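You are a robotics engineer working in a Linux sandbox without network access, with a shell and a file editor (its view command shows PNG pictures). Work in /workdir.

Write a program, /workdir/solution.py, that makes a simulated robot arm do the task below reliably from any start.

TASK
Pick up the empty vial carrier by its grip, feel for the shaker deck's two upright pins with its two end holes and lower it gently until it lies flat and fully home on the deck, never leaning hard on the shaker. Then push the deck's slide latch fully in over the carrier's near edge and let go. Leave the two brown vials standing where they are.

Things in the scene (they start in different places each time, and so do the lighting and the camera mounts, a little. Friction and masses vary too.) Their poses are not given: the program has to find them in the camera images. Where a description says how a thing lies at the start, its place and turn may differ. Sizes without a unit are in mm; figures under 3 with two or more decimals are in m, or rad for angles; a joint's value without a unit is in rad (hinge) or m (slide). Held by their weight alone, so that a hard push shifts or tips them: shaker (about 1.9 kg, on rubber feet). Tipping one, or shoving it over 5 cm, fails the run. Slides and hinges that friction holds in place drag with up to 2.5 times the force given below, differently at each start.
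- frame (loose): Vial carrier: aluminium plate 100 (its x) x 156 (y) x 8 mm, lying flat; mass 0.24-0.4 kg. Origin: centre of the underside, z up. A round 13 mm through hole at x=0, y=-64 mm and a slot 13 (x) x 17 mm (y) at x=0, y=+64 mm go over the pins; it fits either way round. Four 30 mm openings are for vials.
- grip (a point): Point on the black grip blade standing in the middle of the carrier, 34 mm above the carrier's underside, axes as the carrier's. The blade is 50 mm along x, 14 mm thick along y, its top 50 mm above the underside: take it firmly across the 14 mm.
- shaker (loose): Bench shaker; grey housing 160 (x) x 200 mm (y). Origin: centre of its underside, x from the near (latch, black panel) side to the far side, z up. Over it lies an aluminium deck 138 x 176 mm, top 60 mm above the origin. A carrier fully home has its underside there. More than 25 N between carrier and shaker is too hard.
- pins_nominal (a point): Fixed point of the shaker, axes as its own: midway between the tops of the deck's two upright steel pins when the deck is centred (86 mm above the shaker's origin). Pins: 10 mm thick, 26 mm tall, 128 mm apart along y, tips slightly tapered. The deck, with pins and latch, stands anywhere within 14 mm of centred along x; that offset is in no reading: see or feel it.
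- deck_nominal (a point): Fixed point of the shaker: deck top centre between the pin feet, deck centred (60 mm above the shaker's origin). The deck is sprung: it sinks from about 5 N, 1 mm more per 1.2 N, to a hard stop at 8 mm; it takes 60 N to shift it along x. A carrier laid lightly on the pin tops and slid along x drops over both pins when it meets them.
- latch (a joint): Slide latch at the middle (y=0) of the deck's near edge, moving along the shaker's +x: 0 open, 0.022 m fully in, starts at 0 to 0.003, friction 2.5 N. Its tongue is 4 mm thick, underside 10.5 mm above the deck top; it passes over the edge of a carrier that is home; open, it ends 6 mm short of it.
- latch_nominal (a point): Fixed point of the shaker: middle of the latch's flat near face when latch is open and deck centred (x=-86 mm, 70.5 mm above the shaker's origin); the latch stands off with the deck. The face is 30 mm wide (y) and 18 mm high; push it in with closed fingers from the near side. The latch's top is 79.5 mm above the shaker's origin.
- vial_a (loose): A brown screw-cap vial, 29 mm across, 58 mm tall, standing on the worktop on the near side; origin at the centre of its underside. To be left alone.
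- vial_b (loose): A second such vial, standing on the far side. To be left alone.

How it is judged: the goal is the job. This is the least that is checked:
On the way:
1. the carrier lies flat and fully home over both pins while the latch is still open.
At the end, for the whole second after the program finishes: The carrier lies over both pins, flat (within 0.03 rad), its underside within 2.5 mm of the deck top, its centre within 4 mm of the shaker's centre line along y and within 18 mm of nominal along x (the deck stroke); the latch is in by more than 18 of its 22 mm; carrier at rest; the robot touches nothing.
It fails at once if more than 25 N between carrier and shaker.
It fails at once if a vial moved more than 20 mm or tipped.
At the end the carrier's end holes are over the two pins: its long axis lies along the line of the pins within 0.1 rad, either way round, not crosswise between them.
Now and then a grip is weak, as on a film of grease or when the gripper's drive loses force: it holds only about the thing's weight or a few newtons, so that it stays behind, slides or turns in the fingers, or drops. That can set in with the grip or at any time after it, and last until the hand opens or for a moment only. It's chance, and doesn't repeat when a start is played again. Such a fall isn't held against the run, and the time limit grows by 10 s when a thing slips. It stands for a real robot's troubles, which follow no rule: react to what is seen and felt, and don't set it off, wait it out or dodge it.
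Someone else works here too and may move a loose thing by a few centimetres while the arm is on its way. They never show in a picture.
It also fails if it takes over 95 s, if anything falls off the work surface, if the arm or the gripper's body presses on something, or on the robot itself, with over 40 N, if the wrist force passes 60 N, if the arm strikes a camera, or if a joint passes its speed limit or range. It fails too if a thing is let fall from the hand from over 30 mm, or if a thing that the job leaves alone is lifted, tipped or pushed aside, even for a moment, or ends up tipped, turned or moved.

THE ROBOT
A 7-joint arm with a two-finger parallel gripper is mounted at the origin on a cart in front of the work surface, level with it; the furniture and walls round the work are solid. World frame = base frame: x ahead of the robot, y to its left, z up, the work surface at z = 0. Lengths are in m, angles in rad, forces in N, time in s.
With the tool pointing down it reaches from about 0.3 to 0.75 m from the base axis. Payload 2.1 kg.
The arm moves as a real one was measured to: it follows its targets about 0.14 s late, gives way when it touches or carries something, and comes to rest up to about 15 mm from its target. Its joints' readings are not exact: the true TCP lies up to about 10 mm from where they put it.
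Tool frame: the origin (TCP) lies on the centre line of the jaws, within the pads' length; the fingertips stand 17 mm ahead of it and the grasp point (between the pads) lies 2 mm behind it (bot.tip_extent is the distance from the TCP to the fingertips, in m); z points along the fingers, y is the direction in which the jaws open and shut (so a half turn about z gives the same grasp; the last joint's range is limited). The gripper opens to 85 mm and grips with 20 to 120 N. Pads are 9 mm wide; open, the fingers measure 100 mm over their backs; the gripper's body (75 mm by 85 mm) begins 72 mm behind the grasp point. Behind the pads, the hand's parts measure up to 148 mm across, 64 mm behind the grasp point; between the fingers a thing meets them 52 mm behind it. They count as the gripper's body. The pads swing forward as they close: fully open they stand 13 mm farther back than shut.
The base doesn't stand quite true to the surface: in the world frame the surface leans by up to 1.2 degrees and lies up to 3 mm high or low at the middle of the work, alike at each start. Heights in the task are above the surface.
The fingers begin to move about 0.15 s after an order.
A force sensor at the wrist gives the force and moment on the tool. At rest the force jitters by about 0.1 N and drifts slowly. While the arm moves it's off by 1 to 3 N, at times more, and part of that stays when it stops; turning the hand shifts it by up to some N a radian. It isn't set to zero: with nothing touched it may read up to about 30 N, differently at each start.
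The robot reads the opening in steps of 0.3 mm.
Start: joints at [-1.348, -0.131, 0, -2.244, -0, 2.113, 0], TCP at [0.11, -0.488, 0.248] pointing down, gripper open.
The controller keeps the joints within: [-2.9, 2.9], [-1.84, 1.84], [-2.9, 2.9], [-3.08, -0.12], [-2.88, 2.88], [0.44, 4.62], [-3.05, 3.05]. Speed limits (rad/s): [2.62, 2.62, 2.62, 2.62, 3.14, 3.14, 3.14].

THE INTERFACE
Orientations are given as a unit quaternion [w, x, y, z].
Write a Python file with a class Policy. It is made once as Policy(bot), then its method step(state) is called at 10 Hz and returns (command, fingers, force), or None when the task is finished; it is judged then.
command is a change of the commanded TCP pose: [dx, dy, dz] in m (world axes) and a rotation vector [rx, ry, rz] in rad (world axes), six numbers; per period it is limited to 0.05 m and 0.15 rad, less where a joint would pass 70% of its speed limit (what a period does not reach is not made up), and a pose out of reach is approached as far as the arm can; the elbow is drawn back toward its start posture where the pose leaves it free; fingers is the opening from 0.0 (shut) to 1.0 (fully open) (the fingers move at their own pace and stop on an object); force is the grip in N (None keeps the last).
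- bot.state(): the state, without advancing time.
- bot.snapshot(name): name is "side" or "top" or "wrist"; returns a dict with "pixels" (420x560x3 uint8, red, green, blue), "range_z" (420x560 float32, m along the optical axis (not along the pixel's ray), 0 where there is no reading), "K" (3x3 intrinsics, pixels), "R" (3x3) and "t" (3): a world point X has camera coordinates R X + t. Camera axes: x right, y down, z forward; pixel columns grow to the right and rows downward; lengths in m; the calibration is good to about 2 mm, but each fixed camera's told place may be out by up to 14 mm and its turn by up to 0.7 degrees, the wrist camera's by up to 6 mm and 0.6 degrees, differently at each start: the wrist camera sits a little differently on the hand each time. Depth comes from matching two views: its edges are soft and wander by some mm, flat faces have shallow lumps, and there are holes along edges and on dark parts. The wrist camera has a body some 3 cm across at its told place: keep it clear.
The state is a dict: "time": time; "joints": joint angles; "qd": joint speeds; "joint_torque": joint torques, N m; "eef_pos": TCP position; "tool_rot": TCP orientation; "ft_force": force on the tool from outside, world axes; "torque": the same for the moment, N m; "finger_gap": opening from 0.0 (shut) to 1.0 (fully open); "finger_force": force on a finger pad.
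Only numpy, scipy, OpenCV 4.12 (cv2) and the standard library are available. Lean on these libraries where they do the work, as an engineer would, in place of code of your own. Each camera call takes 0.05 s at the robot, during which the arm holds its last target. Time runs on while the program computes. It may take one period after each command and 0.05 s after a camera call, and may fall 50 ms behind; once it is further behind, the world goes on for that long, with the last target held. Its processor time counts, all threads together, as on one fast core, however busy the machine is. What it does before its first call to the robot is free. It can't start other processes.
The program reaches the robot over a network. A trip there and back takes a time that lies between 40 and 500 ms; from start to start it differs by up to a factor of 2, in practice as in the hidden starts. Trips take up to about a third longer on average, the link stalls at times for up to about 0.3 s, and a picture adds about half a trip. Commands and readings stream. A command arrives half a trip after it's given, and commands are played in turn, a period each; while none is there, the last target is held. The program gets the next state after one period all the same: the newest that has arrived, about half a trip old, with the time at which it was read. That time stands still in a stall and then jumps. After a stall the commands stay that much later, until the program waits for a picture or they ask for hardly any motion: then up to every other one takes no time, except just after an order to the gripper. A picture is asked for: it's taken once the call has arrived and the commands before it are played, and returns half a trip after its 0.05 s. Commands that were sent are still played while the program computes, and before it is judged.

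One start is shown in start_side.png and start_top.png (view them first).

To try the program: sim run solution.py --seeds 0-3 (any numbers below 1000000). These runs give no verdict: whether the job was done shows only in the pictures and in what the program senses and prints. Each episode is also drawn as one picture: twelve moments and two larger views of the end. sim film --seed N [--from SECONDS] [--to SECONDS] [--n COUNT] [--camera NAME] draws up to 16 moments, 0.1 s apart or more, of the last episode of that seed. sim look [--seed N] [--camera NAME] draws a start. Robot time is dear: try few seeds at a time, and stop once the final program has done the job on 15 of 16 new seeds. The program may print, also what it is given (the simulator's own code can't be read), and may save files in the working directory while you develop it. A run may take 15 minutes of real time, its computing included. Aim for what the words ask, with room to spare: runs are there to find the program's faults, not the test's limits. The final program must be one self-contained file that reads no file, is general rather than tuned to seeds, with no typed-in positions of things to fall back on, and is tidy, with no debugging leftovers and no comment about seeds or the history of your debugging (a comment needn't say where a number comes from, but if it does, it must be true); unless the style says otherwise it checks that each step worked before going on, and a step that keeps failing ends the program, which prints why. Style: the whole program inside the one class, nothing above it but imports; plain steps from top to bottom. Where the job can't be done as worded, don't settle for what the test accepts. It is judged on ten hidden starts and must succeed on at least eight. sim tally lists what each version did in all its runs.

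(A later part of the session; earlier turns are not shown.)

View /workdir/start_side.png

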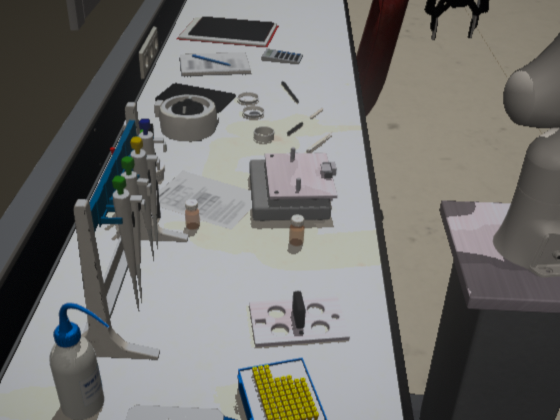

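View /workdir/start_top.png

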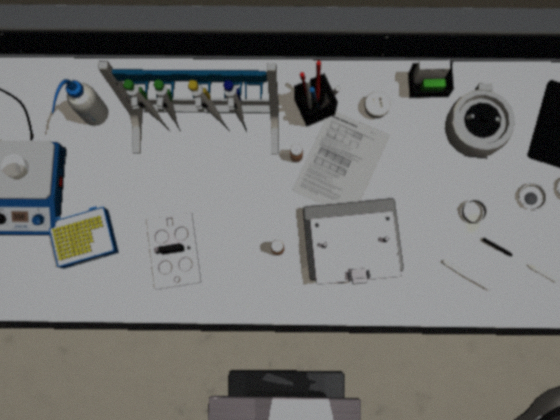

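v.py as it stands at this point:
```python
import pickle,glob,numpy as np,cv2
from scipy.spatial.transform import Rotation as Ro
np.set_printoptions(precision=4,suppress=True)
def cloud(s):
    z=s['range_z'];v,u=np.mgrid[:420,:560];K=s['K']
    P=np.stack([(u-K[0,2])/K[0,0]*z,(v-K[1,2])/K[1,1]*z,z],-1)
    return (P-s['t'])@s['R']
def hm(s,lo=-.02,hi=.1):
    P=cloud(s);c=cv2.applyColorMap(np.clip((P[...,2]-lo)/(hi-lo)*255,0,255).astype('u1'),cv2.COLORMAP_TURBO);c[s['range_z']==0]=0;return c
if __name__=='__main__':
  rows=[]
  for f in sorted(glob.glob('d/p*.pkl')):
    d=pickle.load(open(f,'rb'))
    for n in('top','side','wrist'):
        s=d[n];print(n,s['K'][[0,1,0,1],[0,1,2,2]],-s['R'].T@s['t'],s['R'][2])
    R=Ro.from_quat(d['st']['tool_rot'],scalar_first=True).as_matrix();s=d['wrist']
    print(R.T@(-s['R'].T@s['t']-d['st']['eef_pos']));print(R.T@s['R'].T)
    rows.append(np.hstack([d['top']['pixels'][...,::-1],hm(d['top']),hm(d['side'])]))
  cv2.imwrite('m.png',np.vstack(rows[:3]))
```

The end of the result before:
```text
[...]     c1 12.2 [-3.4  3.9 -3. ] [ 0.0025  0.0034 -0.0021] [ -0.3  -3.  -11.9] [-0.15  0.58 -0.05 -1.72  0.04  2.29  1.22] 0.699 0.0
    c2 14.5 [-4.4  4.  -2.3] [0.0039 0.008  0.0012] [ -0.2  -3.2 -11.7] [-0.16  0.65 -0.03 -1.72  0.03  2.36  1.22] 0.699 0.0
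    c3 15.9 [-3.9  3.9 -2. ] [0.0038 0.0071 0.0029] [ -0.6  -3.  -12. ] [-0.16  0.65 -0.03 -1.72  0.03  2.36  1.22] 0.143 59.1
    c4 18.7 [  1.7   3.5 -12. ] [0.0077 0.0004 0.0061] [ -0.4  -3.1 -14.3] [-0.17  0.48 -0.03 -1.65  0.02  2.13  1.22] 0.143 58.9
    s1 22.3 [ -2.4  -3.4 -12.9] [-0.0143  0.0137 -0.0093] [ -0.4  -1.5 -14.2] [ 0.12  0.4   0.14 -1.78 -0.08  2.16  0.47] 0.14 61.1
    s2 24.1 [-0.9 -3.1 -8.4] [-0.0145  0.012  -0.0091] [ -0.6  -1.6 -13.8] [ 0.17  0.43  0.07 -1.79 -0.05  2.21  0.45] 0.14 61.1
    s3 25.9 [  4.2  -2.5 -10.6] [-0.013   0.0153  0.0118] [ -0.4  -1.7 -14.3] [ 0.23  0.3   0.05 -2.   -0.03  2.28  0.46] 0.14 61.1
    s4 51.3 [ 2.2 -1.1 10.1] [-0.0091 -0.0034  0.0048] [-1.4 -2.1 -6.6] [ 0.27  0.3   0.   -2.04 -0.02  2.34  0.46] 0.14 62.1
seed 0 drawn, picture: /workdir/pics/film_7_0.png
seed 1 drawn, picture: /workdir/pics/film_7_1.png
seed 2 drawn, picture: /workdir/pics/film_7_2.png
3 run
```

```bash
cd /workdir; cat > v2.py <<'E'
from v import *
for i,f in enumerate(sorted(glob.glob('d/q*.pkl'))):
    d=pickle.load(open(f,'rb'))
    im=lambda n:d[n]['pixels'][...,::-1]
    cv2.imwrite(f'm{i}.png',np.vstack([np.hstack([im('sh0'),im('c0'),im('c1')]),np.hstack([hm(d['sh0']),hm(d['c0']),hm(d['c1'])]),np.hstack([im('s1'),im('s2'),im('s4')]),np.hstack([hm(d['s1'],.04,.14),hm(d['s2'],.04,.14),hm(d['s4'],.04,.14)])]))
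    if i==0:
      for st,p,q,t in d['log']:
        if t: print(t,round(st['time'],2),(p*1e3).round(1),((st['eef_pos']-p)*1e3).round(1),(1e3*(Ro.from_quat(st['tool_rot'],scalar_first=True)*Ro.from_quat(q).inv()).as_rotvec()).round(0),st['ft_force'].round(1),st['torque'].round(2))
E
python3 v2.py | awk 'NR%2==0'
```

View /workdir/m0.png

View /workdir/m1.png

View /workdir/pics/film_7_2.png

```text
ramp 25.61 [542.5 -78.7 145. ] [  1.6  -1.5 -10.1] [-15.  22.  -6.] [ 2.3 -2.4 -6.2] [ 0.04  0.1  -0.04]
ramp 25.8 [543.5 -78.7 145. ] [  0.6  -1.5 -10.1] [-15.  22.  -6.] [ 2.3 -2.5 -6.3] [ 0.04  0.1  -0.04]
ramp 26.01 [544.5 -78.7 145. ] [ -0.3  -1.5 -10. ] [-15.  22.  -6.] [ 2.3 -2.4 -6.4] [ 0.04  0.09 -0.04]
ramp 26.2 [545.5 -78.7 145. ] [ -1.2  -1.5 -10. ] [-15.  21.  -6.] [ 2.3 -2.4 -6.4] [ 0.04  0.1  -0.04]
ramp 26.4 [546.5 -78.7 145. ] [ -2.1  -1.6 -10. ] [-15.  21.  -6.] [ 2.4 -2.5 -6.4] [ 0.05  0.1  -0.04]
ramp 26.61 [547.5 -78.7 145. ] [ -3.   -1.6 -10. ] [-15.  21.  -6.] [ 2.2 -2.6 -6.6] [ 0.04  0.09 -0.04]
ramp 26.8 [548.5 -78.7 145. ] [-3.9 -1.6 -9.9] [-15.  20.  -6.] [ 2.1 -2.8 -6.2] [ 0.04  0.11 -0.04]
ramp 27.01 [549.5 -78.7 145. ] [-4.8 -1.6 -9.9] [-15.  20.  -6.] [ 2.2 -2.6 -6.3] [ 0.06  0.1  -0.04]
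ramp 27.2 [550.5 -78.7 145. ] [-5.7 -1.5 -9.9] [-15.  20.  -6.] [ 2.2 -2.7 -6.3] [ 0.04  0.1  -0.05]
ramp 27.38 [551.5 -78.7 145. ] [-6.6 -1.4 -9.8] [-15.  19.  -6.] [ 2.3 -2.6 -6.4] [ 0.04  0.11 -0.05]
ramp 27.61 [551.5 -78.7 145. ] [-6.5 -1.2 -9.8] [-15.  19.  -6.] [ 2.2 -2.6 -6.5] [ 0.04  0.1  -0.04]
ramp 27.8 [551.5 -78.7 145. ] [-6.2 -1.1 -9.6] [-15.  19.  -5.] [ 2.1 -2.6 -6.5] [ 0.05  0.1  -0.04]
ramp 28.0 [551.5 -78.7 145. ] [-6.  -1.1 -9.5] [-15.  18.  -5.] [ 2.1 -2.5 -6.3] [ 0.05  0.1  -0.02]
ramp 28.2 [551.5 -78.7 145. ] [-6.  -1.1 -9.5] [-15.  18.  -5.] [ 2.1 -2.4 -6.3] [ 0.04  0.1  -0.04]
ramp 28.4 [551.5 -78.7 145. ] [-6.  -1.1 -9.5] [-15.  18.  -5.] [ 2.3 -2.5 -6.5] [ 0.05  0.11 -0.03]
ramp 28.59 [550.5 -78.7 145. ] [-5.  -1.1 -9.5] [-15.  18.  -5.] [ 2.2 -2.6 -6.3] [ 0.04  0.1  -0.05]
ramp 28.8 [549.5 -78.7 145. ] [-4.  -1.  -9.5] [-15.  18.  -5.] [ 2.1 -2.6 -6.3] [ 0.04  0.09 -0.04]
ramp 29.0 [548.5 -78.7 145. ] [-3.  -1.1 -9.5] [-15.  18.  -5.] [ 2.2 -2.5 -6.3] [ 0.05  0.1  -0.03]
ramp 29.19 [547.5 -78.7 145. ] [-2.  -1.1 -9.5] [-15.  18.  -5.] [ 2.2 -2.5 -6.5] [ 0.04  0.1  -0.03]
ramp 29.41 [546.5 -78.7 145. ] [-1.  -1.1 -9.4] [-15.  18.  -5.] [ 2.1 -2.4 -6.4] [ 0.04  0.11 -0.05]
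ramp 29.61 [545.5 -78.7 145. ] [ 0.  -1.  -9.4] [-15.  18.  -5.] [ 2.2 -2.6 -6.3] [ 0.04  0.09 -0.04]
ramp 29.8 [544.5 -78.7 145. ] [ 1.  -1.  -9.4] [-15.  18.  -5.] [ 2.2 -2.6 -6.4] [ 0.05  0.1  -0.04]
ramp 30.0 [543.5 -78.7 145. ] [ 2.  -1.  -9.4] [-15.  18.  -5.] [ 2.3 -2.5 -6.5] [ 0.04  0.11 -0.04]
ramp 30.2 [542.5 -78.7 145. ] [ 3.  -1.  -9.5] [-15.  18.  -5.] [ 2.1 -2.6 -6.5] [ 0.04  0.1  -0.05]
ramp 30.38 [541.5 -78.7 145. ] [ 4.  -1.1 -9.5] [-15.  18.  -5.] [ 2.2 -2.6 -6.3] [ 0.04  0.11 -0.03]
ramp 30.6 [541.5 -78.7 145. ] [ 3.7 -1.  -9.7] [-15.  19.  -5.] [ 2.4 -2.4 -6.4] [ 0.05  0.09 -0.04]
ramp 30.8 [541.5 -78.7 145. ] [  3.1  -0.9 -10.2] [-15.  20.  -5.] [ 2.2 -2.5 -6.2] [ 0.05  0.1  -0.05]
ramp 30.98 [541.5 -78.7 145. ] [  3.1  -0.9 -10.3] [-15.  20.  -5.] [ 2.3 -2.6 -6.3] [ 0.05  0.1  -0.04]
ramp 31.2 [541.5 -78.7 145. ] [  3.1  -0.9 -10.2] [-15.  20.  -5.] [ 2.3 -2.4 -6.2] [ 0.05  0.1  -0.04]
ramp 31.39 [541.5 -78.7 145. ] [  3.1  -0.9 -10.2] [-15.  20.  -5.] [ 2.2 -2.5 -6.3] [ 0.04  0.11 -0.04]
ramp 31.6 [541.5 -77.7 145. ] [  3.1  -1.9 -10.2] [-15.  20.  -5.] [ 2.1 -2.6 -6.3] [ 0.03  0.09 -0.05]
ramp 31.81 [541.5 -76.7 145. ] [  3.1  -2.9 -10.2] [-15.  20.  -5.] [ 2.2 -2.5 -6.4] [ 0.04  0.09 -0.03]
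ramp 32.0 [541.5 -75.7 145. ] [  3.   -3.8 -10.3] [-15.  20.  -5.] [ 2.2 -2.6 -6.3] [ 0.03  0.1  -0.04]
ramp 32.19 [541.5 -74.7 145. ] [  3.   -4.  -10.4] [-14.  20.  -4.] [ 2.  -2.7 -6.3] [ 0.04  0.1  -0.04]
ramp 32.41 [541.5 -73.7 145. ] [  3.1  -4.1 -10.5] [-14.  20.  -2.] [ 2.  -2.3 -6.3] [ 0.04  0.1  -0.03]
ramp 32.6 [541.5 -72.7 145. ] [  3.1  -4.3 -10.5] [-14.  21.  -1.] [ 2.  -2.8 -6.4] [ 0.04  0.1  -0.04]
ramp 32.81 [541.5 -71.7 145. ] [  3.1  -4.6 -10.6] [-14.  21.   0.] [ 2.1 -2.5 -6.2] [ 0.04  0.1  -0.04]
ramp 33.0 [541.5 -70.7 145. ] [  3.1  -4.8 -10.7] [-13.  21.   2.] [ 1.8 -2.6 -5.9] [ 0.04  0.1  -0.04]
ramp 33.21 [541.5 -69.7 145. ] [  3.2  -5.  -10.7] [-13.  21.   3.] [ 1.9 -2.7 -6.2] [ 0.04  0.1  -0.05]
ramp 33.4 [541.5 -68.7 145. ] [  3.2  -5.2 -10.8] [-13.  21.   4.] [ 1.8 -2.8 -6.4] [ 0.04  0.09 -0.04]
ramp 33.6 [541.5 -68.7 145. ] [  3.2  -4.5 -10.9] [-12.  21.   5.] [ 1.7 -2.6 -6.3] [ 0.03  0.1  -0.04]
ramp 33.79 [541.5 -68.7 145. ] [  3.2  -3.9 -11. ] [-12.  21.   6.] [ 2.2 -2.6 -6.4] [ 0.04  0.09 -0.05]
ramp 34.0 [541.5 -68.7 145. ] [  3.2  -3.9 -11. ] [-12.  21.   6.] [ 2.1 -2.6 -6.3] [ 0.03  0.1  -0.04]
ramp 34.21 [541.5 -68.7 145. ] [  3.2  -3.9 -11. ] [-12.  21.   6.] [ 2.  -2.7 -6.3] [ 0.05  0.09 -0.04]
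ramp 34.39 [541.5 -68.7 145. ] [  3.2  -3.8 -11. ] [-12.  21.   6.] [ 2.  -2.7 -6.3] [ 0.04  0.11 -0.04]
ramp 34.61 [541.5 -69.7 145. ] [  3.2  -2.9 -11. ] [-12.  21.   6.] [ 2.  -2.8 -6.2] [ 0.05  0.09 -0.05]
ramp 34.81 [541.5 -70.7 145. ] [  3.2  -1.8 -11. ] [-12.  21.   6.] [ 2.2 -2.5 -6.2] [ 0.04  0.1  -0.04]
ramp 35.01 [541.5 -71.7 145. ] [  3.2  -0.9 -11. ] [-12.  21.   6.] [ 2.  -2.8 -6.2] [ 0.04  0.09 -0.05]
ramp 35.2 [541.5 -72.7 145. ] [  3.2   0.1 -11. ] [-12.  21.   6.] [ 2.1 -2.7 -6.3] [ 0.04  0.09 -0.03]
ramp 35.39 [541.5 -73.7 145. ] [  3.2   1.2 -11. ] [-12.  21.   6.] [ 2.  -2.7 -6.3] [ 0.04  0.09 -0.04]
ramp 35.61 [541.5 -74.7 145. ] [  3.2   1.9 -11. ] [-12.  21.   6.] [ 2.  -2.8 -6.2] [ 0.03  0.1  -0.04]
ramp 35.81 [541.5 -75.7 145. ] [  3.    2.1 -11. ] [-12.  21.   4.] [ 2.1 -2.5 -6. ] [ 0.04  0.09 -0.03]
ramp 36.0 [541.5 -76.7 145. ] [  2.9   2.3 -11. ] [-13.  21.   3.] [ 1.9 -2.7 -6.1] [ 0.04  0.1  -0.04]
ramp 36.2 [541.5 -77.7 145. ] [  2.8   2.5 -11. ] [-13.  21.   1.] [ 1.7 -2.5 -6.3] [ 0.05  0.1  -0.04]
ramp 36.41 [541.5 -78.7 145. ] [  2.7   2.8 -11. ] [-13.  22.   0.] [ 2.1 -2.7 -6.2] [ 0.04  0.1  -0.04]
ramp 36.6 [541.5 -78.7 145. ] [  2.6   1.9 -10.9] [-13.  22.  -1.] [ 2.  -2.7 -6.3] [ 0.05  0.09 -0.04]
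ramp 36.81 [541.5 -78.7 145. ] [  2.5   1.2 -11. ] [-13.  22.  -3.] [ 2.  -2.7 -6.3] [ 0.03  0.09 -0.04]
ramp 37.01 [541.5 -78.7 145. ] [  2.5   1.1 -11. ] [-13.  22.  -3.] [ 2.  -2.7 -6.2] [ 0.04  0.1  -0.05]
ramp 37.2 [541.5 -78.7 145. ] [  2.5   1.1 -11. ] [-13.  22.  -3.] [ 2.2 -2.7 -6.3] [ 0.05  0.1  -0.04]
ramp 37.41 [541.5 -78.7 145. ] [  2.5   1.1 -11. ] [-13.  22.  -3.] [ 2.2 -2.7 -6.2] [ 0.04  0.1  -0.05]
ramp 37.61 [541.5 -78.7 146. ] [  2.5   1.1 -12. ] [-13.  22.  -3.] [ 2.2 -2.6 -6.3] [ 0.05  0.09 -0.04]
ramp 37.81 [541.5 -78.7 147. ] [  2.5   1.2 -13. ] [-13.  22.  -3.] [ 2.2 -2.6 -6.1] [ 0.04  0.09 -0.04]
ramp 38.0 [541.5 -78.7 148. ] [  2.5   1.1 -14. ] [-13.  22.  -3.] [ 2.2 -2.6 -6.2] [ 0.04  0.1  -0.05]
ramp 38.21 [541.5 -78.7 149. ] [  2.6   1.1 -14.7] [-13.  21.  -3.] [ 2.3 -2.7 -6.4] [ 0.04  0.09 -0.04]
ramp 38.41 [541.5 -78.7 150. ] [  2.9   1.  -14.7] [-13.  19.  -3.] [ 2.3 -2.7 -6.2] [ 0.03  0.1  -0.04]
ramp 38.6 [541.5 -78.7 151. ] [  3.3   0.9 -14.7] [-14.  18.  -3.] [ 2.1 -2.5 -6.4] [ 0.04  0.1  -0.04]
ramp 38.8 [541.5 -78.7 152. ] [  3.6   0.9 -14.8] [-14.  16.  -3.] [ 2.4 -2.6 -5.9] [ 0.05  0.1  -0.04]
ramp 38.92 [541.5 -78.7 153. ] [  3.8   0.8 -15.4] [-14.  15.  -3.] [ 2.  -2.5 -6.4] [ 0.04  0.11 -0.04]
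ramp 39.21 [541.5 -78.7 154. ] [  4.1   0.8 -15.3] [-14.  13.  -3.] [ 2.  -2.4 -6.1] [ 0.04  0.11 -0.03]
ramp 39.4 [541.5 -78.7 155. ] [  4.2   0.8 -16.1] [-14.  13.  -3.] [ 1.9 -2.4 -6.1] [ 0.04  0.11 -0.03]
ramp 39.6 [541.5 -78.7 155. ] [  4.4   0.7 -15.4] [-14.  12.  -3.] [ 2.  -2.7 -6.2] [ 0.04  0.12 -0.04]
ramp 39.81 [541.5 -78.7 155. ] [  4.8   0.6 -14.4] [-15.  10.  -3.] [ 2.1 -2.3 -6.2] [ 0.05  0.12 -0.03]
ramp 40.0 [541.5 -78.7 155. ] [  4.8   0.6 -13.6] [-15.   9.  -3.] [ 1.8 -2.5 -6.4] [ 0.05  0.12 -0.03]
ramp 40.21 [541.5 -78.7 155. ] [  4.8   0.6 -13.5] [-15.   9.  -3.] [ 1.8 -2.5 -6.1] [ 0.05  0.12 -0.04]
ramp 40.4 [541.5 -78.7 155. ] [  4.8   0.6 -13.5] [-15.   9.  -3.] [ 1.9 -2.8 -6.2] [ 0.04  0.13 -0.04]
ramp 40.6 [541.5 -78.7 154. ] [  4.8   0.6 -12.5] [-15.   9.  -3.] [ 1.9 -2.6 -6.2] [ 0.05  0.12 -0.03]
ramp 40.8 [541.5 -78.7 153. ] [  4.8   0.6 -11.5] [-15.   9.  -3.] [ 1.9 -2.6 -6.3] [ 0.05  0.12 -0.05]
ramp 41.0 [541.5 -78.7 152. ] [  4.8   0.6 -10.5] [-15.   9.  -3.] [ 2.  -2.5 -6.2] [ 0.04  0.13 -0.04]
ramp 41.19 [541.5 -78.7 151. ] [ 4.8  0.5 -9.5] [-15.   9.  -3.] [ 2.  -2.5 -6.3] [ 0.05  0.13 -0.05]
ramp 41.38 [541.5 -78.7 150. ] [ 4.8  0.6 -8.5] [-15.   9.  -3.] [ 1.8 -2.7 -6.2] [ 0.04  0.12 -0.05]
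ramp 41.61 [541.5 -78.7 149. ] [ 4.4  0.6 -7.8] [-15.  10.  -3.] [ 2.  -2.6 -6.2] [ 0.04  0.12 -0.03]
ramp 41.81 [541.5 -78.7 148. ] [ 3.8  0.7 -7.3] [-14.  11.  -3.] [ 1.8 -2.6 -6. ] [ 0.05  0.12 -0.04]
ramp 42.01 [541.5 -78.7 147. ] [ 3.1  0.8 -6.9] [-14.  13.  -3.] [ 2.1 -2.4 -6. ] [ 0.04  0.11 -0.05]
ramp 42.21 [541.5 -78.7 146. ] [ 2.5  0.9 -6.4] [-14.  14.  -3.] [ 2.  -2.7 -5.9] [ 0.04  0.11 -0.05]
ramp 42.4 [541.5 -78.7 145. ] [ 2.   1.  -5.9] [-14.  15.  -3.] [ 1.9 -2.7 -6. ] [ 0.05  0.12 -0.04]
ramp 42.61 [541.5 -78.7 145. ] [ 1.3  1.  -6.5] [-14.  16.  -3.] [ 1.9 -2.6 -6.1] [ 0.05  0.11 -0.03]
ramp 42.8 [541.5 -78.7 145. ] [ 0.9  1.1 -6.8] [-14.  17.  -3.] [ 2.1 -2.9 -6.4] [ 0.04  0.11 -0.04]
ramp 43.0 [541.5 -78.7 145. ] [ 0.8  1.1 -6.9] [-14.  17.  -3.] [ 2.  -2.8 -6.4] [ 0.03  0.1  -0.04]
ramp 43.21 [541.5 -78.7 145. ] [ 0.8  1.1 -6.9] [-14.  17.  -3.] [ 1.9 -2.6 -6.4] [ 0.04  0.1  -0.04]
ramp 43.41 [541.5 -78.7 145. ] [ 0.8  1.1 -6.9] [-14.  17.  -3.] [ 1.8 -2.7 -6.3] [ 0.05  0.1  -0.05]
touch 43.6 [541.5 -78.7 143.8] [ 0.8  1.1 -5.7] [-14.  17.  -3.] [ 1.9 -2.8 -6.4] [ 0.04  0.1  -0.04]
touch 43.8 [541.5 -78.7 142.6] [ 0.7  1.1 -4.6] [-14.  17.  -3.] [ 2.  -2.8 -6.3] [ 0.03  0.11 -0.03]
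touch 44.01 [541.5 -78.7 141.4] [ 0.1  1.2 -4. ] [-13.  19.  -3.] [ 2.  -2.8 -6. ] [ 0.03  0.11 -0.04]
touch 44.18 [541.5 -78.7 140.2] [-0.3  1.3 -3.4] [-13.  19.  -3.] [ 2.  -2.6 -6. ] [ 0.03  0.1  -0.05]
touch 44.41 [541.5 -78.7 139. ] [-0.8  1.4 -3. ] [-13.  18.  -3.] [ 2.  -2.7 -6.3] [ 0.03  0.09 -0.04]
touch 44.6 [541.5 -78.7 137.8] [-1.1  1.4 -2.5] [-13.  18.  -3.] [ 2.2 -2.5 -6.4] [ 0.03  0.11 -0.05]
touch 44.8 [541.5 -78.7 136.6] [-1.4  1.5 -1.9] [-13.  17.  -3.] [ 2.2 -2.7 -6.2] [ 0.04  0.11 -0.03]
touch 45.01 [541.5 -78.7 135.4] [-1.7  1.5 -1.6] [-13.  17.  -3.] [ 2.2 -2.8 -6.4] [ 0.04  0.11 -0.05]
touch 45.21 [541.5 -78.7 134.2] [-1.8  1.5 -1.5] [-13.  17.  -3.] [ 1.9 -2.7 -6.1] [ 0.05  0.1  -0.04]
touch 45.4 [541.5 -78.7 133. ] [-1.8  1.5 -1.6] [-13.  17.  -3.] [ 2.2 -2.8 -6. ] [ 0.04  0.09 -0.04]
touch 45.6 [541.5 -78.7 131.8] [-1.7  1.5 -1.6] [-13.  17.  -3.] [ 2.2 -2.9 -6.2] [ 0.03  0.11 -0.05]
touch 45.8 [541.5 -78.7 130.6] [-1.7  1.5 -1.6] [-13.  17.  -3.] [ 2.  -2.8 -6.4] [ 0.04  0.1  -0.04]
touch 45.99 [541.5 -78.7 129.4] [-1.7  1.6 -1.5] [-13.  17.  -3.] [ 1.9 -2.8 -6. ] [ 0.04  0.11 -0.04]
touch 46.18 [541.5 -78.7 128.2] [-1.7  1.6 -1.5] [-13.  17.  -3.] [ 1.9 -2.8 -6.4] [ 0.03  0.1  -0.04]
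touch 46.4 [541.5 -78.7 127. ] [-1.7  1.6 -1.5] [-13.  17.  -3.] [ 2.  -2.5 -6.2] [ 0.03  0.1  -0.04]
touch 46.6 [541.5 -78.7 125.8] [-1.7  1.6 -1.5] [-13.  17.  -3.] [ 1.9 -2.8 -6.1] [ 0.04  0.11 -0.04]
touch 46.8 [541.5 -78.7 124.6] [-1.7  1.6 -1.5] [-13.  17.  -3.] [ 2.3 -2.8 -6.1] [ 0.03  0.11 -0.04]
touch 47.01 [541.5 -78.7 123.4] [-1.6  1.6 -1.4] [-13.  17.  -3.] [ 1.7 -2.6 -4.4] [ 0.12  0.2  -0.04]
touch 47.2 [541.5 -78.7 122.2] [-1.4  1.6 -0.2] [-13.  16.  -3.] [ 1.7 -2.7 -4.9] [ 0.1   0.18 -0.03]
touch 47.4 [541.5 -78.7 121. ] [-1.3  1.5  1. ] [-13.  15.  -3.] [ 1.7 -2.6 -4.2] [ 0.13  0.23 -0.03]
touch 47.59 [541.5 -78.7 119.8] [-1.1  1.6  2.1] [-14.  14.  -3.] [ 1.6 -2.8 -3.5] [ 0.15  0.26 -0.02]
touch 47.8 [541.5 -78.7 118.6] [-1.   1.5  3.3] [-14.  13.  -3.] [ 1.6 -2.5 -2.8] [ 0.19  0.3  -0.02]
touch 48.0 [541.5 -78.7 117.4] [-0.8  1.5  4.4] [-14.  13.  -3.] [ 1.5 -2.6 -1.9] [ 0.22  0.35 -0.02]
touch 48.19 [541.5 -78.7 116.2] [-0.7  1.5  5.6] [-14.  12.  -3.] [ 1.6 -2.4 -1.4] [ 0.23  0.39 -0.02]
touch 48.38 [541.5 -78.7 115. ] [-0.6  1.5  6.7] [-14.  11.  -3.] [ 1.3 -2.5 -0.9] [ 0.24  0.42 -0.01]
touch 48.6 [541.5 -78.7 113.8] [-0.6  1.5  7.4] [-14.  10.  -3.] [ 1.2 -2.7 -0.5] [ 0.24  0.47 -0.  ]
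touch 48.8 [541.5 -78.7 112.6] [-0.6  1.5  8.2] [-14.  10.  -3.] [ 1.2 -2.6 -0.1] [ 0.27  0.51 -0.  ]
touch 49.01 [541.5 -78.7 111.4] [-0.6  1.5  9. ] [-14.   9.  -3.] [ 1.2 -2.7  0.6] [ 0.28  0.52 -0.01]
touch 49.21 [541.5 -78.7 111.4] [-0.3  1.5  8.5] [-14.   8.  -3.] [ 0.9 -2.8  0.9] [ 0.3   0.54 -0.  ]
touch 49.4 [541.5 -78.7 111.4] [-0.2  1.5  8.3] [-14.   8.  -3.] [ 1.  -2.7  1. ] [ 0.3   0.58 -0.  ]
touch 49.6 [541.5 -78.7 111.4] [-0.2  1.5  8.3] [-14.   8.  -3.] [ 0.9 -2.6  1. ] [ 0.3   0.56 -0.01]
touch 49.79 [541.5 -78.7 111.4] [-0.2  1.5  8.3] [-14.   8.  -3.] [ 0.8 -2.7  1. ] [0.29 0.57 0.  ]
touch 50.0 [541.5 -78.7 111.4] [-0.2  1.5  8.3] [-14.   8.  -3.] [ 1.  -2.7  1.1] [ 0.3   0.58 -0.01]
touch 50.21 [541.5 -78.7 111.4] [-0.2  1.5  8.3] [-14.   8.  -3.] [ 0.7 -2.8  1.1] [ 0.3   0.58 -0.01]
```

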